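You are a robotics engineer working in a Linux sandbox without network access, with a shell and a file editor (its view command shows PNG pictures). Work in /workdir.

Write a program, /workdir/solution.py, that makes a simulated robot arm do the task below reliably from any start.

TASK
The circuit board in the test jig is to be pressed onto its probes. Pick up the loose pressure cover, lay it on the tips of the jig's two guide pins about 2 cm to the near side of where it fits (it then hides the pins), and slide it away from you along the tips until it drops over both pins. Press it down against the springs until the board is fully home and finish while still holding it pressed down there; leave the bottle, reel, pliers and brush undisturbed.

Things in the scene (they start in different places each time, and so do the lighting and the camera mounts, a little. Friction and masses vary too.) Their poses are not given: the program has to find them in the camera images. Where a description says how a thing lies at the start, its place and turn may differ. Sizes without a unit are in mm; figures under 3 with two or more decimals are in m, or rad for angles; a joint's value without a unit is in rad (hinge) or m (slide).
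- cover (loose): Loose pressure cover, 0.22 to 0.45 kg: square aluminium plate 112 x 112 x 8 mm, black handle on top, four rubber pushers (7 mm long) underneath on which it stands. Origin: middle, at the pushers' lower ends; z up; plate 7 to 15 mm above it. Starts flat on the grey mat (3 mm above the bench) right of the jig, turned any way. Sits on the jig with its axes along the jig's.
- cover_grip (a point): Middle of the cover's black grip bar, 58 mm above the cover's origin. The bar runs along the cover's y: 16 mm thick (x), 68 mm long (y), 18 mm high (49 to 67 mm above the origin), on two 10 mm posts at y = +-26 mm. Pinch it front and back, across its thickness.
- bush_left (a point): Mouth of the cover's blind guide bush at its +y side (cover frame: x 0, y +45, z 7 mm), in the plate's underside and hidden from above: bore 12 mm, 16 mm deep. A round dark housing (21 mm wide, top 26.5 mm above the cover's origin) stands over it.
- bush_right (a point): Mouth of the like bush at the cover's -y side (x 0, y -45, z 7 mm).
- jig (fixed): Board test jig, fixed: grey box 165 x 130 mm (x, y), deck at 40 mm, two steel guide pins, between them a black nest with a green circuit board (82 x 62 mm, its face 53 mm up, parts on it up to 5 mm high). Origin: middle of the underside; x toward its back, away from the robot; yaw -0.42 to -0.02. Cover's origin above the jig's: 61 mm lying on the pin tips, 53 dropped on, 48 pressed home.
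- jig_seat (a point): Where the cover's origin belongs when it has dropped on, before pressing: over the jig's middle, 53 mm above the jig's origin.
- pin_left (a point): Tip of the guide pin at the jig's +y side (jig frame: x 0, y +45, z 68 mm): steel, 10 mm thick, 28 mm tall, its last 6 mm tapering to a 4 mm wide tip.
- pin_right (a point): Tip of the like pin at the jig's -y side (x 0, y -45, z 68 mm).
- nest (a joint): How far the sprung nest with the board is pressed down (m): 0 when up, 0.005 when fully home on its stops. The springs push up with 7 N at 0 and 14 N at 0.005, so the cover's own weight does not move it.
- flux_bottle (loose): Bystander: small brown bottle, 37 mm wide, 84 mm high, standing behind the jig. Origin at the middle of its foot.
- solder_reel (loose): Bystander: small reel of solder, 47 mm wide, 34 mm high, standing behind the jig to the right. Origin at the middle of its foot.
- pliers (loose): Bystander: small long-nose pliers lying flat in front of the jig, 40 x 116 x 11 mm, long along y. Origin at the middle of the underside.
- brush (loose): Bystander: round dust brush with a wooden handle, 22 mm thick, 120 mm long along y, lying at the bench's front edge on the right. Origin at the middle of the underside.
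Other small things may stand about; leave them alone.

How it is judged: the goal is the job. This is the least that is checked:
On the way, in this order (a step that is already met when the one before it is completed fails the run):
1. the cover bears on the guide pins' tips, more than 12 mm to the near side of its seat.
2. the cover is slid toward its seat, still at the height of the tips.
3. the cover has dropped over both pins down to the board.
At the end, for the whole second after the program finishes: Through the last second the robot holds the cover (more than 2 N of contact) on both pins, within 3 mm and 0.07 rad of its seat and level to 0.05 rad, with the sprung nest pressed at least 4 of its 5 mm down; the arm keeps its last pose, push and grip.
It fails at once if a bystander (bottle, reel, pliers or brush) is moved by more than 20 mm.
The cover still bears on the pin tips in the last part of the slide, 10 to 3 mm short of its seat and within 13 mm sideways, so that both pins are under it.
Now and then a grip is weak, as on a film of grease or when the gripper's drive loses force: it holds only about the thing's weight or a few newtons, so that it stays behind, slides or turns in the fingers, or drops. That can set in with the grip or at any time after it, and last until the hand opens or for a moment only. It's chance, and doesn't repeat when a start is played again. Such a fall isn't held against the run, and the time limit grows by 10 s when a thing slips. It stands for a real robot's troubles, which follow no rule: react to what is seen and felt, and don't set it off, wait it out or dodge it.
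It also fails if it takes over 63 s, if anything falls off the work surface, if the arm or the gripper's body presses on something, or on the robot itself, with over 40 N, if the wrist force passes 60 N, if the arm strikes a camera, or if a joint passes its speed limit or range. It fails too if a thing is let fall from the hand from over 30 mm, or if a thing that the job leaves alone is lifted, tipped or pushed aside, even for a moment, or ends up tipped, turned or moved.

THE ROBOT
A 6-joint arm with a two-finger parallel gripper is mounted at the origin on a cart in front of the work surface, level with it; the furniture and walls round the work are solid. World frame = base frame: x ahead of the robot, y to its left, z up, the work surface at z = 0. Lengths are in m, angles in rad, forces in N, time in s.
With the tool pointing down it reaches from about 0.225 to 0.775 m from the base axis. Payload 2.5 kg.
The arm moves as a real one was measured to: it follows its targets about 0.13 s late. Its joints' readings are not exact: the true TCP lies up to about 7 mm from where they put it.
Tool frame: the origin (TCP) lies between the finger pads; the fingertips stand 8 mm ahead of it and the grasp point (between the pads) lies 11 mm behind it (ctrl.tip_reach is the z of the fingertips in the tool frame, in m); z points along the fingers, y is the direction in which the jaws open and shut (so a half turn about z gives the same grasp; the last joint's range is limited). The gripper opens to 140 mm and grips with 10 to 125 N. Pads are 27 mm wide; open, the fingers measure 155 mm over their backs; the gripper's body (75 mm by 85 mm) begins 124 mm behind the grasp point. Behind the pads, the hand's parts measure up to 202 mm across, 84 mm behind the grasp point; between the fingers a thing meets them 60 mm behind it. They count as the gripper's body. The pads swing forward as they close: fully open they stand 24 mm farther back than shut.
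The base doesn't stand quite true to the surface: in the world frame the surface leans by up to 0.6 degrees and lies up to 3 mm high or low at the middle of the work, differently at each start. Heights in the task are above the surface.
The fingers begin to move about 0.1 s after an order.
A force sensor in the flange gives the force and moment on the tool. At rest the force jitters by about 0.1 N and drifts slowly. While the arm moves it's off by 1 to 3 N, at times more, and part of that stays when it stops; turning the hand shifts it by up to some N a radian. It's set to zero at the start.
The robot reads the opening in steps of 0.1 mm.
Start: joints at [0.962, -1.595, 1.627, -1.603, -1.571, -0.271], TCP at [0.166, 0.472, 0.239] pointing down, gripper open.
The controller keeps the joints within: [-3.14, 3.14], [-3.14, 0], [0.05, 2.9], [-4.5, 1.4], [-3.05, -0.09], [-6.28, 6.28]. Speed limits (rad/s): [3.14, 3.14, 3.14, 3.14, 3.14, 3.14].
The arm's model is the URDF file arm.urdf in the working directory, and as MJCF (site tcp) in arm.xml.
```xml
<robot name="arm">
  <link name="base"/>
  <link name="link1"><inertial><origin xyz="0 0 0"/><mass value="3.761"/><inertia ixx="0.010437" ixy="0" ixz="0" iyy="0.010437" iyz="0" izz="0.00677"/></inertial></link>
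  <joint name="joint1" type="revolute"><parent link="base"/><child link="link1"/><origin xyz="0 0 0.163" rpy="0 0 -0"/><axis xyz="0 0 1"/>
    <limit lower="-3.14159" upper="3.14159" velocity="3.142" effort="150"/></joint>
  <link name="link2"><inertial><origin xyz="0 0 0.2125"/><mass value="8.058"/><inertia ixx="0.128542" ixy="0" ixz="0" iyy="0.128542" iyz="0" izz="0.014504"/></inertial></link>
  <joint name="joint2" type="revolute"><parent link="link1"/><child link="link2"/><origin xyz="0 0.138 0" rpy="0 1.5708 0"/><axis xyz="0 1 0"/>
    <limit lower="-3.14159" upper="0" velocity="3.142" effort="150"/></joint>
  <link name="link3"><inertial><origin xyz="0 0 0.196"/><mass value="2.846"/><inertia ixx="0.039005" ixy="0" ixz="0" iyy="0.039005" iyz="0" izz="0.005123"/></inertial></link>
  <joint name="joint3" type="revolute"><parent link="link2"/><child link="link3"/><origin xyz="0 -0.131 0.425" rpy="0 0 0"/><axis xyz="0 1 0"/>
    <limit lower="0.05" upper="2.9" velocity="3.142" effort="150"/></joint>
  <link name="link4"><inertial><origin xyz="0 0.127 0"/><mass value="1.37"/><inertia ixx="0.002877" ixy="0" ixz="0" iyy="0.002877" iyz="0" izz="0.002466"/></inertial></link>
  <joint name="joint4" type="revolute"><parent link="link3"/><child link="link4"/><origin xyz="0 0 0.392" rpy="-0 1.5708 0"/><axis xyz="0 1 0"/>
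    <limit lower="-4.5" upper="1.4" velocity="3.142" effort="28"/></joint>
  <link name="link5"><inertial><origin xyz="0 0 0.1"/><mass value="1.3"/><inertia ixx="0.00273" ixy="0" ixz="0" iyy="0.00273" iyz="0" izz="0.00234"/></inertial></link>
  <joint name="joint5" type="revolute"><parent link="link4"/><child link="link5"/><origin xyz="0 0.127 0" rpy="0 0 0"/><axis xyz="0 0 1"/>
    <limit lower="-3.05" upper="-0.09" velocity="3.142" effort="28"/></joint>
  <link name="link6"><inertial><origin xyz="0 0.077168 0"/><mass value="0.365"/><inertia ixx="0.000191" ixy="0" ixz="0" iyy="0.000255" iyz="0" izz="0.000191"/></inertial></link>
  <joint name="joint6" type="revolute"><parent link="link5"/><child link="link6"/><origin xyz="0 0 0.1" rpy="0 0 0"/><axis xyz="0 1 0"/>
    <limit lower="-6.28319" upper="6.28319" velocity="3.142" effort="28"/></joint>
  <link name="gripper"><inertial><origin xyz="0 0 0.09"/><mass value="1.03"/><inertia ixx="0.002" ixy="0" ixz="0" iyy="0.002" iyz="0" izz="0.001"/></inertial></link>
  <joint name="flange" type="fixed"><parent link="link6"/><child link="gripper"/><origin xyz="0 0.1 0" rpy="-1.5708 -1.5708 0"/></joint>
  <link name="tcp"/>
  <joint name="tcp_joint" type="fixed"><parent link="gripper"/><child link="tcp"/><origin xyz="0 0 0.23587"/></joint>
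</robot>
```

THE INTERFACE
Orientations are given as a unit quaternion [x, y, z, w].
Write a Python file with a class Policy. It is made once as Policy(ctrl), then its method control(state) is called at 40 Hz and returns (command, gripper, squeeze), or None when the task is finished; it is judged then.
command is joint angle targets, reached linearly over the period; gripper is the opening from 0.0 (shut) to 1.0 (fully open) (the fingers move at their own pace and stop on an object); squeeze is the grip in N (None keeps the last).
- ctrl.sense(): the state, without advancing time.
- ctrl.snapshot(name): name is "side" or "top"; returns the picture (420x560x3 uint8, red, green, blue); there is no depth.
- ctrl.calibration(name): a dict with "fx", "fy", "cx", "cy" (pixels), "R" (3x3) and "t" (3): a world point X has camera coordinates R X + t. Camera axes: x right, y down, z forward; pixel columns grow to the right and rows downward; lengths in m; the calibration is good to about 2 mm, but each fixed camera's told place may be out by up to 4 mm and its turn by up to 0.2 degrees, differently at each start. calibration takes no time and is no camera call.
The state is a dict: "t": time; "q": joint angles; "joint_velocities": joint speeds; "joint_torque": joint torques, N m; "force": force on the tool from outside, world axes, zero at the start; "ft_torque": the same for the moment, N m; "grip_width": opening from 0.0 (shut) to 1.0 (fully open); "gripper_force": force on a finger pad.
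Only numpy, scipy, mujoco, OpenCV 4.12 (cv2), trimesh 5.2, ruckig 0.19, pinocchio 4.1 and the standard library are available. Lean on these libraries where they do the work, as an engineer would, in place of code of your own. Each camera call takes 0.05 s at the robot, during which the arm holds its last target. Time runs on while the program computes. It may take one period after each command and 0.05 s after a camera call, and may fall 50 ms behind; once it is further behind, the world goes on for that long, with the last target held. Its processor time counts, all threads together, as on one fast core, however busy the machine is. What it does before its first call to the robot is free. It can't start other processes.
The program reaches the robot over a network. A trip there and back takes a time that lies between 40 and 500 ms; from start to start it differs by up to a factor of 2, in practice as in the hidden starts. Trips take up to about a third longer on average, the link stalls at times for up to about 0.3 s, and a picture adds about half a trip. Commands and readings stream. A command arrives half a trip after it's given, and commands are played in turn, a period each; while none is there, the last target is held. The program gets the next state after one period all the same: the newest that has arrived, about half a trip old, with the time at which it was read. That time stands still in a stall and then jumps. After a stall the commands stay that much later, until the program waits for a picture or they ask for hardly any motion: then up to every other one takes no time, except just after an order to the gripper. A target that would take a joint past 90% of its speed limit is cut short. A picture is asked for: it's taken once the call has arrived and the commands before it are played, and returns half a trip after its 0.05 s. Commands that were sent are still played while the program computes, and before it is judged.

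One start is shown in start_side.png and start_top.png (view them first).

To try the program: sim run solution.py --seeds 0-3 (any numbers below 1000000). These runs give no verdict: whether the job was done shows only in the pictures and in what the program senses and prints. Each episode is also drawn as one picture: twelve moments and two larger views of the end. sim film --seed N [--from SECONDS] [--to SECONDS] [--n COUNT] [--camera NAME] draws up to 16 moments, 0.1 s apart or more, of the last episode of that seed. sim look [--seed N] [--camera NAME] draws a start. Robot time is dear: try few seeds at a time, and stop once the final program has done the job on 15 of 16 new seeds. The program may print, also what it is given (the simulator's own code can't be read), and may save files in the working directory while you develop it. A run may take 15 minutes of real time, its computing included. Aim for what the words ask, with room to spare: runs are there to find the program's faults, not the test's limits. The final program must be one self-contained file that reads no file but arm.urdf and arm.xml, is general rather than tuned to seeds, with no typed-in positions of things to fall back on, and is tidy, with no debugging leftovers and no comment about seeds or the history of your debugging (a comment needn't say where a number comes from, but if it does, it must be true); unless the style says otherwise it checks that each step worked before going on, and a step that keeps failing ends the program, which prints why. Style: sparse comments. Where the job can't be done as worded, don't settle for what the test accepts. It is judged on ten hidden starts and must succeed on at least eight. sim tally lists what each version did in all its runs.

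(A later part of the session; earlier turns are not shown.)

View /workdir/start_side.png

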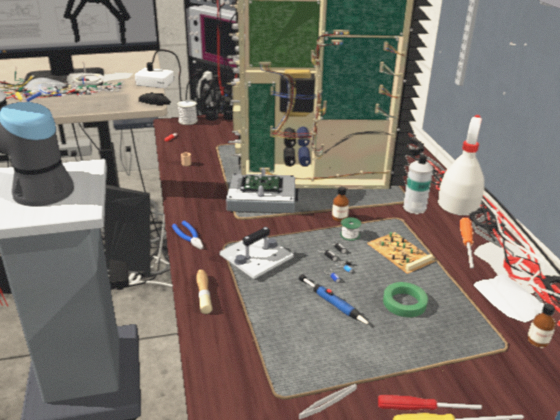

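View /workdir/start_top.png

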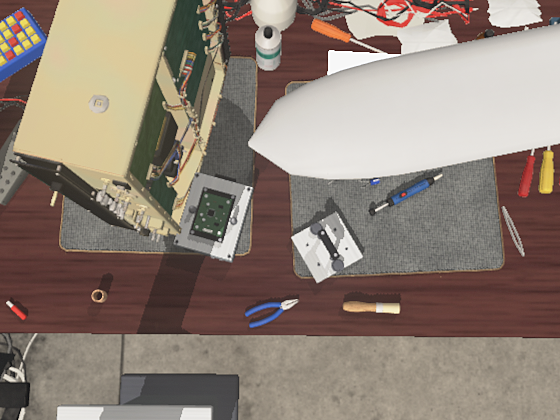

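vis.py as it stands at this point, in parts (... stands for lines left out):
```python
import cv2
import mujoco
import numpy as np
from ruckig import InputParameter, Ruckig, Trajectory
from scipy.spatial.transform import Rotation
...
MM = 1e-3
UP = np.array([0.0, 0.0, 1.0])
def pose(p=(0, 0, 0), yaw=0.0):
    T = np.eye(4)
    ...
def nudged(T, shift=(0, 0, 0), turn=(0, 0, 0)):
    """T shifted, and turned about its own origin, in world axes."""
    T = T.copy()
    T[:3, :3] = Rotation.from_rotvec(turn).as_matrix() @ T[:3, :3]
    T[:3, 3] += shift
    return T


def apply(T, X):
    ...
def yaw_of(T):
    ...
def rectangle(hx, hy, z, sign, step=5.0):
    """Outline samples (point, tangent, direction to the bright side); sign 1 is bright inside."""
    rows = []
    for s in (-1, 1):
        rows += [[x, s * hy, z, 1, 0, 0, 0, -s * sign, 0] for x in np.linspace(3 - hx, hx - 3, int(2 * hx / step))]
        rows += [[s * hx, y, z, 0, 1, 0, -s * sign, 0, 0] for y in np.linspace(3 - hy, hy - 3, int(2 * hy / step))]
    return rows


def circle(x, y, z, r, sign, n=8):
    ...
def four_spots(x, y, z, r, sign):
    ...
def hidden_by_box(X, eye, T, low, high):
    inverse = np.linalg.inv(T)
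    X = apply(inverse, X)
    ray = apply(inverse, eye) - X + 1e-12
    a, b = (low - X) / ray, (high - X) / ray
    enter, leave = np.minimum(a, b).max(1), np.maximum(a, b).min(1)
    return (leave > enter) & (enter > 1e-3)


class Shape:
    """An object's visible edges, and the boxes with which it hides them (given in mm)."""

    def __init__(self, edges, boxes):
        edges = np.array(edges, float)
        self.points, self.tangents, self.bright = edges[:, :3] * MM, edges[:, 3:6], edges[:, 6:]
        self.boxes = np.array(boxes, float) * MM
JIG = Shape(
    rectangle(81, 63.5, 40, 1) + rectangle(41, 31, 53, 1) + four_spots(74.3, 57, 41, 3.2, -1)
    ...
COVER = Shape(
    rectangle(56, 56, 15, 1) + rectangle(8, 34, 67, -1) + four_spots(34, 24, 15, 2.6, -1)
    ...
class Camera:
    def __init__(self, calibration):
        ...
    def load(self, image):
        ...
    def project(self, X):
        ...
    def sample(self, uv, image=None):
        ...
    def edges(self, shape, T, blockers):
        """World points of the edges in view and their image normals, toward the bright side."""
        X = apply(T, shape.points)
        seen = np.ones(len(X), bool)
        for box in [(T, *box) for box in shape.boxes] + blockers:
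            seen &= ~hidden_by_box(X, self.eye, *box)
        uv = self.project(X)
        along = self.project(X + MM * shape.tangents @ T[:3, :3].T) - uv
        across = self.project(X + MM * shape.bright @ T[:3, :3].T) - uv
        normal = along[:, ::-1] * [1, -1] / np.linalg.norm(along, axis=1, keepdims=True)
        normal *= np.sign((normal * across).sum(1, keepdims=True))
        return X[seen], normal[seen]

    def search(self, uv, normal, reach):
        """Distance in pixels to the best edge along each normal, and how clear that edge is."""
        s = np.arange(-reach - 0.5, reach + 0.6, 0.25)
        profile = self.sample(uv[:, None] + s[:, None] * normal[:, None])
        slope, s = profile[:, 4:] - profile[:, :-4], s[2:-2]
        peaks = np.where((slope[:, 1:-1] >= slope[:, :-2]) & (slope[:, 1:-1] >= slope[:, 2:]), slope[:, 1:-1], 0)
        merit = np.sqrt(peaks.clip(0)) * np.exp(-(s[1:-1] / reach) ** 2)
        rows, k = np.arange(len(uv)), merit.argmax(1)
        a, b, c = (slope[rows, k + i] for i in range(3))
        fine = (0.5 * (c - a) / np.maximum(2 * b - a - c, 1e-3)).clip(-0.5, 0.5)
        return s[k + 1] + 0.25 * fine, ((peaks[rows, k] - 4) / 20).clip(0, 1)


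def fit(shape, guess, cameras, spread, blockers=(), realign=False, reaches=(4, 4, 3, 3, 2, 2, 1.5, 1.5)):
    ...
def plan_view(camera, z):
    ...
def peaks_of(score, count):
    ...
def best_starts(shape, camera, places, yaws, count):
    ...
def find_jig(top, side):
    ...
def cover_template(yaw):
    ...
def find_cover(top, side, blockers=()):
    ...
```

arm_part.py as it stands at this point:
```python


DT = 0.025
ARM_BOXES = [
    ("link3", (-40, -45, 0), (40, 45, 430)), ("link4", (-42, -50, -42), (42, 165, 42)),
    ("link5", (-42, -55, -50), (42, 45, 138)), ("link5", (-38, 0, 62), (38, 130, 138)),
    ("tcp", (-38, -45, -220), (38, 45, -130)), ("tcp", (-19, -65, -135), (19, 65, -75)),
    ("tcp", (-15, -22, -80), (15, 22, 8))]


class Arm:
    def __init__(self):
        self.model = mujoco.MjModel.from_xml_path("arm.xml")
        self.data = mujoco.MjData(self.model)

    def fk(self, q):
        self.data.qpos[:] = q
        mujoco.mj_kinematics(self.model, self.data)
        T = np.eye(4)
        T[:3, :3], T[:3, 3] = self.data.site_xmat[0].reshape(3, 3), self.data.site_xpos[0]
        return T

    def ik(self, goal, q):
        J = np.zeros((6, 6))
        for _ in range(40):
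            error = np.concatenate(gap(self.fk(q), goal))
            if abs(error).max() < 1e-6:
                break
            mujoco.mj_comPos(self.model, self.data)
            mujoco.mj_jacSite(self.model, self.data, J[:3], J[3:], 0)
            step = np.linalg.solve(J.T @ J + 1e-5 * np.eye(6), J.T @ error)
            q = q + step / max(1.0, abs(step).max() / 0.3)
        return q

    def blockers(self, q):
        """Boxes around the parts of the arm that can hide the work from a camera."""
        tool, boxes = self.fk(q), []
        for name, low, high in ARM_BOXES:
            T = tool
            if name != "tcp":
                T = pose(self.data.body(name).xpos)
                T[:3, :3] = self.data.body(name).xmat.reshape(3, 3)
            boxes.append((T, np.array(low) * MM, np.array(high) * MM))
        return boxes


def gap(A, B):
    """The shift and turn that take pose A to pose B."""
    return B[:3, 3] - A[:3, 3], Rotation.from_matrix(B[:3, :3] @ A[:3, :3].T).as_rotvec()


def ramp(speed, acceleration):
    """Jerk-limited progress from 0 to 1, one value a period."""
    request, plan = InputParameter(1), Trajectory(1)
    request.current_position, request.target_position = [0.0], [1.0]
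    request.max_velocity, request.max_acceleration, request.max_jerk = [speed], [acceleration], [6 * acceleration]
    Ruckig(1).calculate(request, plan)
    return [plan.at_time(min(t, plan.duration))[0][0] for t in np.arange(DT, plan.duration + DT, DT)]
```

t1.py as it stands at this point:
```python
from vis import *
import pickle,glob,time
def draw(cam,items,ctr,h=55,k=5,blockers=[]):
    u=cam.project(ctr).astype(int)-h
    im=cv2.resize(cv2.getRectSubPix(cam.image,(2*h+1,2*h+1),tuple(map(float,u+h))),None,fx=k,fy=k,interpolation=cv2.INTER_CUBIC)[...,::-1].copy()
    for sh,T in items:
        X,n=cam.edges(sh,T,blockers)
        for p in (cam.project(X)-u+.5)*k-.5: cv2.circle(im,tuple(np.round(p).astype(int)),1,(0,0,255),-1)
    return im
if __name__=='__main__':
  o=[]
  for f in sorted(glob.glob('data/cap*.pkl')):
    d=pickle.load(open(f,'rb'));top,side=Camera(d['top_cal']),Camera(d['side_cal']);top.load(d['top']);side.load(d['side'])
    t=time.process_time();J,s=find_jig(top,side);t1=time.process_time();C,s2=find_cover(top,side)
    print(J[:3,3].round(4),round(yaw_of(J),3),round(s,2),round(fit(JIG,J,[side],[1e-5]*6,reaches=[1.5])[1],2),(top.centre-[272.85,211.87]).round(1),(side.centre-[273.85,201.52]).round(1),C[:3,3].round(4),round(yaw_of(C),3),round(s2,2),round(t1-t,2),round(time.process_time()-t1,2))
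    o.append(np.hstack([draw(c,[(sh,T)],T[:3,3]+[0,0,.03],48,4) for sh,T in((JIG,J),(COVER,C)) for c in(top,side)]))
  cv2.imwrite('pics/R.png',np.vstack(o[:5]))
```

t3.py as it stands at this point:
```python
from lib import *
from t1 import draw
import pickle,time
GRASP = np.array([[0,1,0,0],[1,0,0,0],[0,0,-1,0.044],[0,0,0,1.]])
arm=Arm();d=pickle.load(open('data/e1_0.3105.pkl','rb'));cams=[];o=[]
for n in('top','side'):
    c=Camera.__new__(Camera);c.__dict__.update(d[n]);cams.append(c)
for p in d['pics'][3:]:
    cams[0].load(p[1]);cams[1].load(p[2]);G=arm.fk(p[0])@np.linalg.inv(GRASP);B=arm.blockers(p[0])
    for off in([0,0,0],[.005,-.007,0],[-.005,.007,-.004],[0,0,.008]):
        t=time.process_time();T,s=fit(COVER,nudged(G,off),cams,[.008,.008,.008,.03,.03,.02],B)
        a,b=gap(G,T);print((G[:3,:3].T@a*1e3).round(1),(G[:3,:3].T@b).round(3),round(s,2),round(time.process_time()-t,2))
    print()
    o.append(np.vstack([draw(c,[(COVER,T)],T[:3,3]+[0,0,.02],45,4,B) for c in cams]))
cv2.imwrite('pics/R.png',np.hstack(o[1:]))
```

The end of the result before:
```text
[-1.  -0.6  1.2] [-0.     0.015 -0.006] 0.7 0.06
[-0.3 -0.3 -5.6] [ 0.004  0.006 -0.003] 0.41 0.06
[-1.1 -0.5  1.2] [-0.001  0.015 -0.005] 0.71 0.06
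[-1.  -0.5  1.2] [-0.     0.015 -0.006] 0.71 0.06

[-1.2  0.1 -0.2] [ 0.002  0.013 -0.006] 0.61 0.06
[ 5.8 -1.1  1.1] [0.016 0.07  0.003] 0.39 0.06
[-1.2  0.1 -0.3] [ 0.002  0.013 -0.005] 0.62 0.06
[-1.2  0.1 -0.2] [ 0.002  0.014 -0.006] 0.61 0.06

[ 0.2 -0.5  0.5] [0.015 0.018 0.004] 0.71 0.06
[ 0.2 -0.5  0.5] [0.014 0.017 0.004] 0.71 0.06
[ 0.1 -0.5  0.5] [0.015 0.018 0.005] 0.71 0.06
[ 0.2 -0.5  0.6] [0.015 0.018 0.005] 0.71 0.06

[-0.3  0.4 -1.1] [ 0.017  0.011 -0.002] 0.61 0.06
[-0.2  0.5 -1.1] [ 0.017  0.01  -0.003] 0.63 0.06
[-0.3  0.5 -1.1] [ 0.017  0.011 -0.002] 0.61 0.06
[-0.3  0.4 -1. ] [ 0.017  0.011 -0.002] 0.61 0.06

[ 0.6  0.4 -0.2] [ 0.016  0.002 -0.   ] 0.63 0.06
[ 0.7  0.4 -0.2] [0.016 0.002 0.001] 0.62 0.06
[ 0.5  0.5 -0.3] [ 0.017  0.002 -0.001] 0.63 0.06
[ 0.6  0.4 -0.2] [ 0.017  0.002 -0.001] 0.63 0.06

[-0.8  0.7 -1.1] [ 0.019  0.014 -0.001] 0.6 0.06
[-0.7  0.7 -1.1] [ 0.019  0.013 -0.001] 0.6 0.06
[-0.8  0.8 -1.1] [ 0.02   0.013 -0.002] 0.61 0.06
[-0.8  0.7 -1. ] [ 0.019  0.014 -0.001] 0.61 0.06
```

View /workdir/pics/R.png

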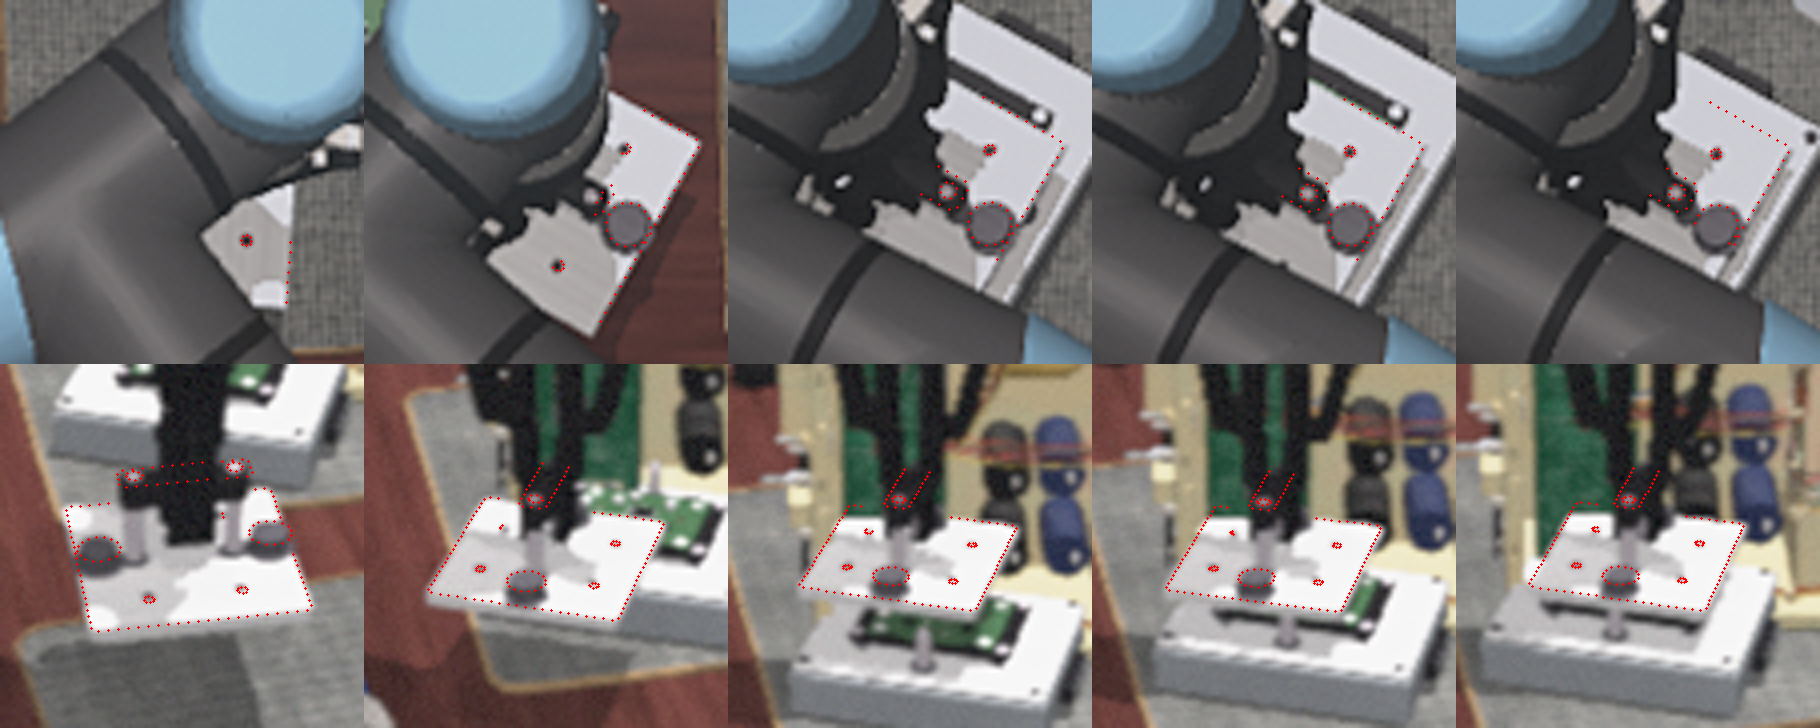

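```bash
cd /workdir; cat > solution.py <<'E'
"""Pick up the pressure cover, slide it over the jig's guide pins and press the board home."""
from collections import deque

import cv2
import mujoco
import numpy as np
from ruckig import InputParameter, Ruckig, Synchronization, Trajectory
from scipy.spatial.transform import Rotation

DT = 0.025
MM = 1e-3
UP = np.array([0.0, 0.0, 1.0])

# The cover's origin in the jig's frame.
LAY_X = -20 * MM
CARRY_Z, HOVER_Z, TIPS_Z, SEAT_Z, HOME_Z = 92 * MM, 78 * MM, 61 * MM, 53 * MM, 48 * MM
ENTRY = 4 * MM  # the pin tips enter the bores this far short of the seat
SIDE_STEPS = (0.0, 3.5 * MM, -3.5 * MM)

SQUEEZE, SLIDE_FORCE, PRESS_FORCE = 90.0, 11.0, 26.0
GIVE = 0.1 * MM  # speed per newton of force error, low enough for the link's delay
FULL_OPENING, OPENING = 140 * MM, 56 * MM
GOOD_FIT = 0.48
TRIES = 6

GRASP = np.array([[0, 1, 0, 0], [1, 0, 0, 0], [0, 0, -1, 44 * MM], [0, 0, 0, 1]])  # tool in the cover's frame
STANDBY = (0.26, -0.21, 0.18)  # the arm hides nothing from here
ARM_BOXES = [
    ("link3", (-40, -45, 0), (40, 45, 430)), ("link4", (-42, -50, -42), (42, 165, 42)),
    ("link5", (-42, -55, -50), (42, 45, 138)), ("link5", (-38, 0, 62), (38, 130, 138)),
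    ("tcp", (-38, -45, -220), (38, 45, -130)), ("tcp", (-19, -65, -135), (19, 65, -75)),
    ("tcp", (-15, -22, -80), (15, 22, 8))]


def pose(p=(0, 0, 0), yaw=0.0, pitch=0.0, roll=0.0):
    T = np.eye(4)
    T[:3, :3] = Rotation.from_euler("ZYX", [yaw, pitch, roll]).as_matrix()
    T[:3, 3] = p
    return T


def nudged(T, shift=(0, 0, 0), turn=(0, 0, 0)):
    """T shifted, and turned about its own origin, in world axes."""
    T = T.copy()
    T[:3, :3] = Rotation.from_rotvec(turn).as_matrix() @ T[:3, :3]
    T[:3, 3] += shift
    return T


def gap(A, B):
    """The shift and turn that take pose A to pose B."""
    return B[:3, 3] - A[:3, 3], Rotation.from_matrix(B[:3, :3] @ A[:3, :3].T).as_rotvec()


def apply(T, X):
    return X @ T[:3, :3].T + T[:3, 3]


def yaw_of(T):
    return np.arctan2(T[1, 0], T[0, 0])


def tilt_of(T):
    return np.arccos(min(T[2, 2], 1.0))


def levelled(T):
    return pose(T[:3, 3], yaw_of(T))


def deadband(value, width):
    return value - np.clip(value, -width, width)


def rectangle(hx, hy, z, sign):
    """Outline samples (point, tangent, direction to the bright side); sign 1 is bright inside."""
    rows = []
    for s in (-1, 1):
        rows += [[x, s * hy, z, 1, 0, 0, 0, -s * sign, 0] for x in np.linspace(3 - hx, hx - 3, int(0.4 * hx))]
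        rows += [[s * hx, y, z, 0, 1, 0, -s * sign, 0, 0] for y in np.linspace(3 - hy, hy - 3, int(0.4 * hy))]
    return rows


def circle(x, y, z, r, sign, n=8):
    angles = np.arange(n) * 2 * np.pi / n
    return [[x + r * c, y + r * s, z, -s, c, 0, -sign * c, -sign * s, 0]
            for c, s in zip(np.cos(angles), np.sin(angles))]


def four_spots(x, y, z, r, sign):
    return [row for a in (-x, x) for b in (-y, y) for row in circle(a, b, z, r, sign)]


class Shape:
    """An object's visible edges, and the boxes with which it hides them (given in mm)."""

    def __init__(self, edges, boxes):
        edges = np.array(edges, float)
        self.points, self.tangents, self.bright = edges[:, :3] * MM, edges[:, 3:6], edges[:, 6:]
        self.boxes = np.array(boxes, float) * MM


JIG = Shape(
    rectangle(81, 63.5, 40, 1) + rectangle(41, 31, 53, 1) + four_spots(74.3, 57, 41, 3.2, -1)
    + four_spots(34, 24, 53, 4, 1) + four_spots(47, 30, 53, 3.5, 1),
    [[(-6, 39, 40), (6, 51, 68)], [(-6, -51, 40), (6, -39, 68)], [(-52, -36, 40), (52, 36, 51)]])
COVER = Shape(
    rectangle(56, 56, 15, 1) + rectangle(8, 34, 67, -1) + four_spots(34, 24, 15, 2.6, -1)
    + circle(0, 45, 25, 11, -1, 16) + circle(0, -45, 25, 11, -1, 16)
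    + circle(0, 26, 68, 4, 1) + circle(0, -26, 68, 4, 1),
    [[(-9, -35, 48), (9, 35, 66)], [(-5, 21, 15), (5, 31, 49)], [(-5, -31, 15), (5, -21, 49)],
     [(-10, 35, 15), (10, 55, 24)], [(-10, -55, 15), (10, -35, 24)]])


class Camera:
    def __init__(self, calibration):
        self.R, self.t = np.array(calibration["R"]), np.array(calibration["t"])
        self.focal = np.array([calibration["fx"], calibration["fy"]])
        self.centre = np.array([calibration["cx"], calibration["cy"]])
        self.eye = -self.R.T @ self.t
        self.image = self.grey = self.soft = None
        self.blockers = []

    def load(self, image, blockers):
        self.image, self.blockers = image, blockers
        self.grey = image[..., 1:].mean(2, dtype=np.float32)
        self.soft = cv2.GaussianBlur(self.grey, (0, 0), 0.8)

    def project(self, X):
        P = X @ self.R.T + self.t
        return P[..., :2] / P[..., 2:] * self.focal + self.centre

    def plan_view(self, z):
        """The bench within reach as a 2 mm map at height z, and each cell's world point."""
        x, y = np.meshgrid(np.arange(0.28, 0.78, 2 * MM), np.arange(-0.7, 0.15, 2 * MM), indexing="ij")
        grid = np.dstack([x, y, np.full_like(x, z)])
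        return sample(self.image, self.project(grid)).astype(np.float32), grid

    def in_view(self, X, boxes):
        frames, low, high = (np.array(column) for column in zip(*boxes))
        local = (np.vstack([X, self.eye]) - frames[:, None, :3, 3]) @ frames[:, :3, :3]
        start, ray = local[:, :-1], local[:, -1:] - local[:, :-1] + 1e-12
        a, b = (low[:, None] - start) / ray, (high[:, None] - start) / ray
        enter, leave = np.minimum(a, b).max(2), np.maximum(a, b).min(2)
        return (leave < np.maximum(enter, 0)).all(0)

    def edges(self, shape, T):
        """World points of the edges in view and their image normals, toward the bright side."""
        X = apply(T, shape.points)
        seen = self.in_view(X, [(T, *box) for box in shape.boxes] + self.blockers)
        uv = self.project(X)
        along = self.project(X + MM * shape.tangents @ T[:3, :3].T) - uv
        across = self.project(X + MM * shape.bright @ T[:3, :3].T) - uv
        normal = along[:, ::-1] * [1, -1] / np.linalg.norm(along, axis=1, keepdims=True)
        normal *= np.sign((normal * across).sum(1, keepdims=True))
        return X[seen], normal[seen]

    def search(self, uv, normal, reach):
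        """Distance in pixels to the best edge along each normal, and how clear that edge is."""
        s = np.arange(-reach - 0.5, reach + 0.6, 0.25)
        profile = sample(self.grey, uv[:, None] + s[:, None] * normal[:, None], cv2.INTER_CUBIC)
        slope, s = profile[:, 4:] - profile[:, :-4], s[3:-3]
        middle = slope[:, 1:-1]
        peaks = np.where((middle >= slope[:, :-2]) & (middle >= slope[:, 2:]), middle, 0)
        rows, k = np.arange(len(uv)), (np.sqrt(peaks.clip(0)) * np.exp(-(s / reach) ** 2)).argmax(1)
        a, b, c = (slope[rows, k + i] for i in range(3))
        fine = (0.5 * (c - a) / np.maximum(2 * b - a - c, 1e-3)).clip(-0.5, 0.5)
        return s[k] + 0.25 * fine, ((peaks[rows, k] - 4) / 20).clip(0, 1)


def sample(image, uv, method=cv2.INTER_LINEAR):
    return cv2.remap(image, uv.astype(np.float32), None, method)


def fit(shape, guess, cameras, spread, realign=False):
    """Refine a pose on the image edges; returns it and the share of edges that agree.

    spread is the guess's uncertainty: shift, then turn about its own axes.
    realign also corrects the cameras' aim, so that they agree with each other on this object."""
    T, n = guess, 6 + 2 * len(cameras)
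    prior = np.r_[spread, [1.5 if realign else 1e-6] * (n - 6)] ** -2.0
    total = np.zeros(n)
    for reach in (5, 5, 4, 3, 2, 2, 1.5, 1.5) if realign else (3, 3, 2, 2, 1.5, 1.5):
        found = []
        for i, camera in enumerate(cameras):
            X, normal = camera.edges(shape, T)
            if len(X):
                uv, aim = camera.project(X), slice(6 + 2 * i, 8 + 2 * i)
                pull = np.stack([((camera.project(X + MM * e) - uv) * normal).sum(1) / MM for e in np.eye(3)], 1)
                J = np.zeros((len(X), n))
                J[:, :3], J[:, 3:6], J[:, aim] = pull, np.cross(X - T[:3, 3], pull) @ T[:3, :3], normal
                found.append((J, *camera.search(uv + total[aim], normal, reach)))
        if not found:
            return guess, 0.0
        J, miss, clear = (np.concatenate(column) for column in zip(*found))
        step = np.zeros(n)
        for _ in range(3):
            weighted = J.T * (2 * clear / (1 + ((miss - J @ step) / (0.35 * reach)) ** 2) ** 2)
            step = np.linalg.solve(weighted @ J + np.diag(prior), weighted @ miss - prior * total)
        total += step
        T = nudged(T, step[:3], T[:3, :3] @ step[3:6])
    if realign:
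        for camera, shift in zip(cameras, total[6:].reshape(-1, 2)):
            camera.centre = camera.centre + shift
    return T, (clear * (abs(miss - J @ step) < 0.7)).sum() / max(len(miss), 100)


def best_fit(shape, guesses, offsets, cameras, spread, count=3):
    """Try every guess at every offset, refine the likeliest and return the best with its share."""
    ranked = []
    for T in guesses:
        scores = [np.zeros((len(offsets), 10))]
        for camera in cameras:
            X, normal = camera.edges(shape, T)
            if len(X):
                shifts = camera.project(T[:3, 3] + offsets) - camera.project(T[:3, 3])
                uv = camera.project(X) + shifts[:, None]
                scores.append(np.tanh((sample(camera.soft, uv + normal) - sample(camera.soft, uv - normal)) / 30))
        score = np.hstack(scores).mean(1)
        ranked.append((score.max(), nudged(T, offsets[score.argmax()])))
    ranked.sort(key=lambda item: -item[0])
    return max((fit(shape, T, cameras, spread) for _, T in ranked[:count]), key=lambda item: item[1])


def lattice(*reaches):
    """Offsets 3 mm apart, out to the given mm along x, y and z."""
    return np.stack(np.meshgrid(*[np.arange(-r, r + 1, 3) for r in reaches]), -1).reshape(-1, 3) * MM


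def peaks_of(score, count):
    score, cells = score.copy(), []
    for _ in range(count):
        i, j = np.unravel_index(score.argmax(), score.shape)
        cells.append((i, j))
        cv2.circle(score, (int(j), int(i)), 15, float(score.min()), -1)
    return cells


def find_jig(top, side):
    view, grid = top.plan_view(53 * MM)
    green = (view[..., 1] > 1.1 * np.maximum(view[..., 0], view[..., 2]) + 2).astype(np.float32)
    cells = peaks_of(cv2.blur(green, (31, 31)) - cv2.blur(green, (61, 61)), 3)
    guesses = [pose(grid[cell] * [1, 1, 0], yaw) for cell in cells for yaw in np.arange(-1.0, 0.55, 0.08)]
    spread = [0.02, 0.02, 0.002, 0.003, 0.003, 0.2]
    T, share = best_fit(JIG, guesses, lattice(15, 15, 0), [top], spread)
    return levelled(fit(JIG, T, [top, side], spread, realign=True)[0]), share


def bar_template(yaw):
    x, y = np.meshgrid(*[np.arange(-36, 37, 2)] * 2, indexing="ij")
    u, v = abs(x * np.cos(yaw) + y * np.sin(yaw)), abs(y * np.cos(yaw) - x * np.sin(yaw))
    bright = (u > 9) | (np.hypot(u, v - 26) < 4)
    weight = (u < 18) & (v < 34)
    template = (bright - bright[weight].mean()) * weight
    return cv2.GaussianBlur(template.astype(np.float32), (0, 0), 0.7)


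def find_cover(top, side, tilts):
    """Find the grip bar from above, then the height and lean at which the rest of the cover fits."""
    view, grid = top.plan_view(70 * MM)
    shade = np.log(view.mean(2) + 20)
    yaws = np.arange(0, np.pi, np.pi / 36)
    match = np.array([cv2.filter2D(shade, -1, bar_template(yaw)) for yaw in yaws])
    lean = 0.2 if len(tilts) > 1 else 0.005
    fits = []
    for i, j in peaks_of(match.max(0), 4):
        bar, yaw = grid[i, j], yaws[match[:, i, j].argmax()]
        ray = (top.eye - bar) / (top.eye - bar)[2]
        guesses = [pose(bar, yaw, pitch, roll) @ pose(-67 * MM * UP) for pitch in tilts for roll in tilts]
        offsets = np.arange(-16, 70, 4)[:, None] * MM * ray
        offsets = (offsets[:, None] + lattice(3, 3, 0)[::2]).reshape(-1, 3)
        fits.append(best_fit(COVER, guesses, offsets, [top, side], [0.01, 0.01, 0.01, lean, lean, 0.1]))
    return max(fits, key=lambda item: item[1])


def find_held_cover(cameras, guess):
    """Flat pads leave the cover free only to slide and to turn about the jaws' axis."""
    pivot, offsets = pose(58 * MM * UP), lattice(9, 12, 18) @ guess[:3, :3].T
    firm, share = best_fit(COVER, [guess], offsets, cameras, [0.01, 0.01, 0.01, 0.003, 0.003, 0.008])
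    guesses = [guess @ pivot @ pose(roll=roll) @ np.linalg.inv(pivot) for roll in np.linspace(-0.3, 0.3, 7)]
    turned, turned_share = best_fit(COVER, guesses, offsets, cameras, [0.01, 0.01, 0.01, 0.1, 0.003, 0.008])
    if turned_share > share + 0.03 and np.linalg.norm(gap(firm, turned)[1]) > 0.035:
        return turned, turned_share
    return firm, share


class Arm:
    def __init__(self):
        self.model = mujoco.MjModel.from_xml_path("arm.xml")
        self.data = mujoco.MjData(self.model)

    def fk(self, q):
        self.data.qpos[:] = q
        mujoco.mj_kinematics(self.model, self.data)
        return self.frame("tcp")

    def frame(self, name):
        part, T = self.data.site(name) if name == "tcp" else self.data.body(name), np.eye(4)
        T[:3, :3], T[:3, 3] = part.xmat.reshape(3, 3), part.xpos
        return T

    def ik(self, goal, q):
        J = np.zeros((6, 6))
        for _ in range(40):
            error = np.concatenate(gap(self.fk(q), goal))
            if abs(error).max() < 1e-6:
                return q
            mujoco.mj_comPos(self.model, self.data)
            mujoco.mj_jacSite(self.model, self.data, J[:3], J[3:], 0)
            step = np.linalg.solve(J.T @ J + 1e-5 * np.eye(6), J.T @ error)
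            q = q + step / max(1.0, abs(step).max() / 0.3)
        raise Failure("the target is out of reach")

    def blockers(self, q):
        """Boxes around the parts of the arm that can hide the work from a camera."""
        self.fk(q)
        return [(self.frame(name), np.array(low) * MM, np.array(high) * MM) for name, low, high in ARM_BOXES]


def profile(start, goal, speed, acceleration):
    """Jerk-limited set points, one a period; each axis arrives as soon as it can."""
    n = len(start)
    request, plan = InputParameter(n), Trajectory(n)
    request.current_position, request.target_position = list(start), list(goal)
    request.max_velocity, request.max_acceleration = [speed] * n, [acceleration] * n
    request.max_jerk, request.synchronization = [6 * acceleration] * n, Synchronization.No
    Ruckig(n).calculate(request, plan)
    return [np.array(plan.at_time(min(t, plan.duration))[0]) for t in np.arange(DT, plan.duration + DT, DT)]


class Failure(Exception):
    """The job cannot go on."""


class Setback(Exception):
    """A step went wrong with the cover still in hand."""


class Slipping(Setback):
    """The grip does not hold."""


class Lost(Setback):
    """The cover is not where it should be."""


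class Policy:
    def __init__(self, ctrl):
        self.ctrl, self.arm = ctrl, Arm()
        self.cameras = [Camera(ctrl.calibration(name)) for name in ("top", "side")]
        self.state = ctrl.sense()
        self.q, self.opening = np.array(self.state["q"]), OPENING
        self.stale = 0
        self.wrenches, self.tare = deque(maxlen=8), np.zeros(6)
        self.jig = None
        self.held = None  # the cover in the tool's frame, as the cameras see it
        self.steps = self.job()

    def control(self, state):
        self.stale = 0 if state["t"] > self.state["t"] else self.stale + 1
        self.state = state
        self.wrenches.append(np.r_[state["force"], state["ft_torque"]])
        try:
            next(self.steps)
        except StopIteration:
            return None
        except Failure as reason:
            self.say(f"giving up: {reason}")
            return None
        return self.q, self.opening / FULL_OPENING, SQUEEZE

    def say(self, text):
        print(f"{self.state['t']:5.1f} s: {text}")

    def width(self):
        return self.state["grip_width"] * FULL_OPENING

    def grip_is_weak(self):
        return self.state["gripper_force"] < 0.6 * SQUEEZE

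    def load(self):
        """Contact force and moment in the jig's axes."""
        wrench = np.mean(list(self.wrenches)[-3:], 0) - self.tare
        return wrench.reshape(2, 3) @ self.jig[:3, :3]

    def in_jig(self, T):
        return apply(np.linalg.inv(self.jig), T[:3, 3])

    def cover(self):
        return self.arm.fk(self.state["q"]) @ self.held

    def place(self):
        return self.in_jig(self.cover())

    def look(self):
        for name, camera in zip(("top", "side"), self.cameras):
            camera.load(self.ctrl.snapshot(name), self.arm.blockers(self.q))
        self.state = self.ctrl.sense()

    def look_at_held_cover(self):
        self.look()
        cover, share = find_held_cover(self.cameras, self.cover())
        if share < GOOD_FIT:
            raise Lost(f"the cover is not seen in the hand (fit {share:.2f})")
        self.held = np.linalg.inv(self.arm.fk(self.state["q"])) @ cover

    def tick(self):
        yield
        if self.held is not None and self.width() < 8 * MM:
            raise Lost("the cover slipped out of the fingers")

    def wait(self, seconds):
        for _ in range(round(seconds / DT)):
            yield from self.tick()

    def wait_until(self, condition, seconds):
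        deadline = self.state["t"] + seconds
        while not condition() and self.state["t"] < deadline:
            yield from self.tick()

    def move(self, goal, speed=0.3, acceleration=1.0):
        start = self.arm.fk(self.q)
        shift, turn = gap(start, goal)
        length = max(np.linalg.norm(shift), 0.2 * np.linalg.norm(turn), MM)
        for u in profile([0.0], [1.0], speed / length, acceleration / length):
            self.q = self.arm.ik(nudged(start, u * shift, u * turn), self.q)
            yield from self.tick()

    def move_cover(self, goal, speed=0.2):
        yield from self.move(goal @ np.linalg.inv(self.held), speed, 0.6)

    def creep(self, velocity, roll_rate=0.0):
        """One period of slow motion of the cover in the jig's axes; none while readings stall."""
        if self.stale < 3:
            axes = self.jig[:3, :3]
            goal = nudged(self.arm.fk(self.q) @ self.held, axes @ velocity * DT, axes[:, 0] * roll_rate * DT)
            self.q = self.arm.ik(goal @ np.linalg.inv(self.held), self.q)
        yield from self.tick()

    def grasp_pose(self, cover):
        """Of the two equal grasps, the one that turns the wrist least."""
        tool = self.arm.fk(self.q)
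        return min((cover @ pose(yaw=yaw) @ GRASP for yaw in (0, np.pi)),
                   key=lambda T: np.linalg.norm(gap(tool, T)[1]))

    def swing_to_standby(self):
        """The arm draws in before the base has turned far, which keeps it off the bench's tall things."""
        swing = np.arctan2(STANDBY[1], STANDBY[0]) - np.arctan2(*self.arm.fk(self.q)[1::-1, 3])
        goal = nudged(self.arm.fk(self.q), turn=swing * UP)
        goal[:3, 3] = STANDBY
        for self.q in profile(self.q, self.arm.ik(goal, self.q + swing * np.eye(6)[0]), 1.6, 3.5):
            yield from self.tick()

    def release(self):
        self.held, self.opening = None, OPENING
        yield from self.wait_until(lambda: self.width() > OPENING - 3 * MM, 2.0)

    def withdraw(self):
        yield from self.release()
        tool = self.arm.fk(self.q)
        yield from self.move(nudged(tool, max(STANDBY[2] - tool[2, 3], 0) * UP))
        yield from self.move(pose(STANDBY, yaw_of(tool), roll=np.pi))
        yield from self.wait(0.2)

    def locate_cover(self, tilts=(0.0,)):
        cover, share = find_cover(*self.cameras, tilts)
        self.say(f"cover at {cover[:3, 3].round(3)}, tilt {tilt_of(cover):.2f}, fit {share:.2f}")
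        return (cover if tilt_of(cover) > 0.05 else levelled(cover)) if share >= GOOD_FIT else None

    def recover_cover(self):
        yield from self.withdraw()
        for _ in range(2):
            self.look()
            cover = self.locate_cover()
            if cover is None or cover[2, 3] - self.jig[2, 3] > 9 * MM:
                cover = self.locate_cover(np.linspace(-0.72, 0.72, 13))
            if cover is not None:
                return cover
        raise Failure("the cover is not to be seen standing upright")

    def approach(self, cover):
        grasp = self.grasp_pose(cover)
        yield from self.move(grasp @ pose(-55 * MM * UP))
        yield from self.move(grasp, 0.12)
        yield from self.wait(0.2)

    def grip(self):
        self.opening = 0.0
        yield from self.wait_until(lambda: self.width() < 20 * MM, 2.0)
        yield from self.wait_until(lambda: not self.grip_is_weak(), 0.5)
        yield from self.wait(0.15)
        if not 8 * MM < self.width() < 20 * MM:
            raise Lost("the fingers did not close on the bar")
        tool = self.arm.fk(self.q)
        self.held = max((np.linalg.inv(pose(yaw=yaw) @ GRASP) for yaw in (0, np.pi)),
                        key=lambda held: (tool @ held)[:3, 0] @ self.jig[:3, 0])
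        if self.grip_is_weak():
            raise Slipping(f"the grip is weak ({self.state['gripper_force']:.0f} N)")

    def regrip(self):
        """Let go of the supported cover and return where it stands."""
        yield from self.wait(0.2)
        self.look_at_held_cover()
        cover = self.cover()
        yield from self.release()
        tool = self.arm.fk(self.q)
        yield from self.move(nudged(tool, (cover[2, 3] + GRASP[2, 3] - tool[2, 3]) * UP), 0.08)
        yield from self.wait(0.2)
        self.tare = np.mean(self.wrenches, 0)
        return cover

    def carry(self, side_step):
        cover = self.arm.fk(self.q) @ self.held
        offset = self.in_jig(cover)
        height = HOVER_Z if np.linalg.norm(offset[:2]) < 30 * MM else CARRY_Z
        rise = max(height + 50 * MM * np.sin(tilt_of(cover)) - offset[2], 0)
        yield from self.move_cover(nudged(cover, rise * UP), 0.15)
        yield from self.move_cover(self.jig @ pose((LAY_X, side_step, HOVER_Z)))
        yield from self.wait(0.3)
        self.look_at_held_cover()
        self.tare = np.r_[self.state["force"], self.state["ft_torque"]]
        self.say(f"cover over the jig at {(self.place() / MM).round(1)} mm")

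    def lay(self, side_step):
        yield from self.move_cover(self.jig @ pose((LAY_X, side_step, max(self.place()[2], HOVER_Z - 8 * MM))), 0.05)
        yield from self.move_cover(self.jig @ pose((LAY_X, side_step, TIPS_Z + 4 * MM)), 0.05)
        while self.load()[0, 2] < 3.5:
            if self.place()[2] < TIPS_Z - 5 * MM:
                raise Setback("the pin tips were not felt")
            yield from self.creep((0, 0, -2 * MM))
        yield from self.wait(0.25)
        self.look_at_held_cover()
        x, y, z = self.place()
        self.say(f"cover on the tips at {(self.place() / MM).round(1)} mm, {self.load()[0, 2]:.0f} N")
        if abs(z - TIPS_Z) > 3.5 * MM or x > -15 * MM or abs(y - side_step) > 4 * MM:
            raise Setback("the cover does not lie on the pin tips as it should")
        self.held = np.linalg.inv(self.arm.fk(self.state["q"])) @ nudged(self.cover(), (TIPS_Z - z) * UP)

    def slide(self):
        """Slide under a light load until the tips stop bearing it."""
        while True:
            (x, _, z), (force, moment) = self.place(), self.load()
            slipping = self.grip_is_weak() or z < TIPS_Z - 1.5 * MM
            if x > -8 * MM and force[2] < 1.5 or slipping and x > -1.5 * MM:
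                break
            if x > 5 * MM:
                raise Setback("the cover did not drop over the pins")
            sink = 0.0 if slipping and force[2] > 2 else GIVE * np.clip(SLIDE_FORCE - force[2], -10, 6)
            yield from self.creep((4 * MM, 0, -sink))
        self.say(f"pins enter at {x / MM:.1f} mm")
        centre = 0.0 if slipping else 0.5 * (x + ENTRY)
        ahead = centre - self.in_jig(self.arm.fk(self.q) @ self.held)[0]
        yield from self.move(nudged(self.arm.fk(self.q), ahead * self.jig[:3, 0]), 0.01)

    def press(self):
        """Push down while yielding sideways, so that the pins centre the cover."""
        steady, deadline = 0, self.state["t"] + 14
        while steady < 12:
            force, z = self.load()[0], self.place()[2]
            if z < HOME_Z - 3 * MM or self.grip_is_weak() and z < SEAT_Z:
                raise Slipping("the fingers slide down the bar")
            if self.state["t"] > deadline:
                raise Setback("the pressing force does not settle")
            steady = steady + (self.stale == 0) if abs(force[2] - PRESS_FORCE) < 3 else 0
            yield from self.creep(GIVE * np.r_[deadband(force[:2], 1.5), force[2] - PRESS_FORCE])
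        yield from self.wait(0.15)
        self.look_at_held_cover()
        yield from self.wait(0.1)
        place, force = self.place(), self.load()[0]
        self.say(f"cover pressed at {(place / MM).round(1)} mm, {force[2]:.0f} N")
        if place[2] > HOME_Z + 3.5 * MM or np.linalg.norm(place[:2]) > 4 * MM:
            raise Setback("the cover is stuck above its seat")
        if force[2] < PRESS_FORCE - 6 or self.grip_is_weak():
            raise Slipping("the press does not hold")

    def is_on_pins(self, cover):
        place = self.in_jig(cover)
        return np.linalg.norm(place[:2]) < 5 * MM and place[2] < SEAT_Z + 4 * MM

    def job(self):
        self.look()
        self.jig, share = find_jig(*self.cameras)
        self.say(f"jig at {self.jig[:3, 3].round(3)}, yaw {yaw_of(self.jig):.2f}, fit {share:.2f}")
        if share < GOOD_FIT:
            raise Failure("the jig is not to be seen")
        cover = self.locate_cover()
        yield from self.swing_to_standby()
        trouble, slid, misses = None, False, 0
        for attempt in range(TRIES):
            try:
                if isinstance(trouble, Slipping):
                    cover = yield from self.regrip()
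                elif self.held is None or isinstance(trouble, Lost):
                    if attempt or cover is None:
                        cover = yield from self.recover_cover()
                    yield from self.approach(cover)
                    self.tare = np.mean(self.wrenches, 0)
                if self.held is None:
                    yield from self.grip()
                    slid = slid and self.is_on_pins(cover)
                    if slid:
                        self.held = np.linalg.inv(self.arm.fk(self.q)) @ self.jig @ pose(SEAT_Z * UP)
                if not slid:
                    side_step = SIDE_STEPS[misses % len(SIDE_STEPS)]
                    yield from self.carry(side_step)
                    yield from self.lay(side_step)
                    yield from self.slide()
                    slid = True
                yield from self.press()
                self.say("the board is home")
                return
            except Setback as setback:
                trouble = setback
                self.say(str(setback))
                if type(setback) is Setback:
                    slid, misses = False, misses + 1
        raise Failure(f"{TRIES} tries failed, the last because {trouble}")
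E
cat > t1.py <<'E'
from solution import *
import pickle,glob,time
def draw(cam,items,ctr,h=55,k=5):
    u=cam.project(ctr).astype(int)-h
    im=cv2.resize(cv2.getRectSubPix(cam.image,(2*h+1,2*h+1),tuple(map(float,u+h))),None,fx=k,fy=k,interpolation=cv2.INTER_CUBIC)[...,::-1].copy()
    for sh,T in items:
        X,n=cam.edges(sh,T)
        for p in (cam.project(X)-u+.5)*k-.5: cv2.circle(im,tuple(np.round(p).astype(int)),1,(0,0,255),-1)
    return im
if __name__=='__main__':
  for f in sorted(glob.glob('data/cap*.pkl')):
    d=pickle.load(open(f,'rb'));top,side=Camera(d['top_cal']),Camera(d['side_cal']);top.load(d['top'],[]);side.load(d['side'],[])
    t=time.process_time();J,s=find_jig(top,side);t1=time.process_time();C,s2=find_cover(top,side,[0]);t2=time.process_time();C2,s3=find_cover(top,side,np.linspace(-.72,.72,13))
    print(J[:3,3].round(4),round(yaw_of(J),3),round(s,2),C[:3,3].round(4),round(yaw_of(C),3),round(s2,2),C2[:3,3].round(4),round(tilt_of(C2),3),round(s3,2),np.diff([t,t1,t2,time.process_time()]).round(2))
E
python t1.py
```

```text
[ 0.5668 -0.1617 -0.003 ] -0.262 0.94 [ 4.852e-01 -4.857e-01  4.000e-04] 3.062 0.82 [ 0.4854 -0.4855  0.0005] 0.011 0.82 [0.35 0.62 4.21]
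[ 0.493  -0.1464  0.0009] -0.603 0.97 [ 0.5186 -0.3981 -0.005 ] 2.04 0.6 [ 0.5192 -0.3984 -0.0055] 0.019 0.6 [0.33 0.55 3.51]
[ 0.4986 -0.2473  0.0019] -0.637 0.98 [ 0.4811 -0.4163  0.005 ] 0.136 0.75 [ 0.4816 -0.4159  0.0047] 0.029 0.79 [0.25 0.58 3.73]
[ 0.4717 -0.1853 -0.002 ] -0.404 0.97 [ 0.515  -0.395   0.0012] 1.899 0.74 [ 0.5155 -0.3953  0.0007] 0.025 0.7 [0.3  0.52 3.56]
[ 5.804e-01 -1.323e-01 -2.000e-04] -0.491 0.85 [ 0.5012 -0.4145  0.0039] 1.508 0.71 [ 0.5013 -0.4146  0.0037] 0.008 0.7 [0.28 0.51 4.32]
[ 0.4433 -0.1195 -0.002 ] -0.529 0.97 [ 0.4748 -0.4366 -0.0092] 1.211 0.66 [ 0.4743 -0.436  -0.0028] 0.004 0.74 [0.34 0.57 4.04]
[ 0.5593 -0.2022 -0.    ] -0.554 0.97 [ 0.472  -0.4247  0.0031] 2.121 0.68 [ 0.4723 -0.4248  0.0033] 0.02 0.68 [0.26 0.57 4.15]
[ 0.431  -0.1304 -0.    ] -0.548 0.98 [ 0.4612 -0.4351  0.0006] 1.64 0.69 [ 0.4618 -0.4351  0.0006] 0.017 0.71 [0.35 0.59 4.29]
```

```bash
cd /workdir; python - <<'E'
s=open('solution.py').read()
s=s.replace("rectangle(56, 56, 15, 1) + rectangle(8, 34, 67, -1) + four_spots(34, 24, 15, 2.6, -1)\n","rectangle(56, 56, 15, 1) + rectangle(56, 56, 7, 1)[::2] + rectangle(8, 34, 67, -1)\n    + four_spots(34, 24, 15, 2.6, -1)")
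s=s.replace("-1)    + circle(0, 45","-1) + circle(0, 45")
s=s.replace("[(-10, -55, 15), (10, -35, 24)]])","[(-10, -55, 15), (10, -35, 24)], [(-55.8, -55.8, 7), (55.8, 55.8, 14.5)]])")
s=s.replace("""        ranked.append((score.max(), nudged(T, offsets[score.argmax()])))
""","""        for _ in range(count):
            best = offsets[score.argmax()]
            ranked.append((score.max(), T, best))
            score[np.linalg.norm(offsets - best, axis=1) < 5 * MM] = -1
""").replace("""    return max((fit(shape, T, cameras, spread) for _, T in ranked[:count]), key=lambda item: item[1])""","""    fits = [fit(shape, nudged(T, offset), cameras, spread) for _, T, offset in ranked[:count]]
    return max(fits, key=lambda item: item[1])""")
open('solution.py','w').write(s)
E
python t1.py; cat > t3.py <<'E'
from solution import *
from t1 import draw
import pickle,time
arm=Arm();d=pickle.load(open('data/e1_0.3105.pkl','rb'));cams=[];o=[]
for n in('top','side'):
    c=Camera.__new__(Camera);c.__dict__.update(d[n]);cams.append(c)
for p in d['pics'][3:]:
    B=arm.blockers(p[0]);cams[0].load(p[1],B);cams[1].load(p[2],B);G=arm.fk(p[0])@np.linalg.inv(GRASP)
    for off in([0,0,0],[.005,-.007,0],[-.005,.007,-.004],[0,0,.011]):
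        t=time.process_time();T,s=find_held_cover(cams,nudged(G,off))
        a,b=gap(G,T);print((G[:3,:3].T@a*1e3).round(1),(G[:3,:3].T@b).round(3),round(s,2),round(time.process_time()-t,2))
    print()
E
python t3.py
```

```text
[ 0.5668 -0.1617 -0.003 ] -0.262 0.94 [ 4.853e-01 -4.857e-01  4.000e-04] 3.062 0.83 [ 0.4854 -0.4856  0.0005] 0.01 0.84 [0.38 0.93 4.7 ]
[ 0.493  -0.1464  0.0009] -0.603 0.97 [ 0.5175 -0.3976  0.0021] 2.038 0.67 [ 0.5177 -0.3975  0.0024] 0.01 0.68 [0.28 0.62 4.1 ]
[ 0.4986 -0.2473  0.0019] -0.637 0.98 [ 0.4812 -0.4163  0.0047] 0.135 0.77 [ 0.4815 -0.416   0.0048] 0.028 0.78 [0.25 0.74 5.17]
[ 0.4717 -0.1853 -0.002 ] -0.404 0.97 [ 0.5151 -0.3951  0.0015] 1.899 0.74 [ 0.5155 -0.3953  0.0009] 0.025 0.71 [0.35 0.69 3.91]
[ 5.804e-01 -1.323e-01 -2.000e-04] -0.491 0.85 [ 0.5011 -0.4144  0.0041] 1.509 0.74 [ 0.5012 -0.4146  0.004 ] 0.009 0.74 [0.27 0.61 4.27]
[ 0.4433 -0.1195 -0.002 ] -0.529 0.97 [ 0.4745 -0.436  -0.0026] 1.211 0.76 [ 0.4745 -0.436  -0.0026] 0.002 0.77 [0.28 0.6  4.1 ]
[ 0.5593 -0.2022 -0.    ] -0.554 0.97 [ 0.4719 -0.425   0.0036] 2.123 0.71 [ 0.4722 -0.425   0.0037] 0.016 0.71 [0.3  0.8  3.75]
[ 0.431  -0.1304 -0.    ] -0.548 0.98 [ 0.4614 -0.4351  0.001 ] 1.642 0.72 [ 0.4618 -0.4351  0.001 ] 0.018 0.74 [0.26 0.62 4.32]
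[-1.  -0.3  0.9] [-0.     0.001 -0.003] 0.76 0.42
[-0.9 -0.3  0.9] [-0.     0.001 -0.003] 0.76 0.42
[-1.  -0.3  0.9] [ 0.     0.001 -0.003] 0.76 0.39
[-1.  -0.3  0.9] [ 0.     0.001 -0.003] 0.76 0.33

[-1.1  0.  -0.9] [ 0.     0.001 -0.002] 0.68 0.29
[-1.1  0.  -0.8] [ 0.     0.001 -0.002] 0.69 0.29
[-1.1  0.  -0.8] [ 0.     0.001 -0.002] 0.68 0.28
[-1.1 -0.  -0.8] [ 0.     0.001 -0.002] 0.69 0.29

[ 0.2 -0.6  0.4] [0.001 0.    0.004] 0.72 0.32
[ 0.2 -0.6  0.4] [0.001 0.001 0.003] 0.73 0.4
[ 0.2 -0.6  0.4] [0.001 0.    0.004] 0.72 0.39
[ 0.3 -0.6  0.4] [0.001 0.001 0.004] 0.73 0.31

[-0.4  0.2 -1.2] [0.001 0.    0.001] 0.64 0.3
[-0.4  0.1 -1.1] [ 0.001 -0.     0.001] 0.65 0.3
[-0.4  0.2 -1.1] [0.001 0.    0.001] 0.65 0.29
[-0.5  0.2 -1.2] [0.001 0.    0.001] 0.65 0.3

[ 0.1  0.3 -0.6] [ 0.001 -0.     0.001] 0.68 0.3
[ 0.2  0.2 -0.5] [ 0.001 -0.     0.002] 0.67 0.3
[ 0.2  0.2 -0.5] [ 0.001 -0.     0.001] 0.68 0.3
[ 0.1  0.3 -0.6] [ 0.001 -0.     0.001] 0.66 0.3

[-1.   0.2 -1.2] [0.001 0.    0.001] 0.64 0.31
[-1.   0.2 -1.2] [0.001 0.    0.001] 0.64 0.32
[-1.   0.2 -1.2] [0.001 0.    0.001] 0.64 0.31
[-1.   0.2 -1.2] [0.001 0.    0.001] 0.63 0.3
```

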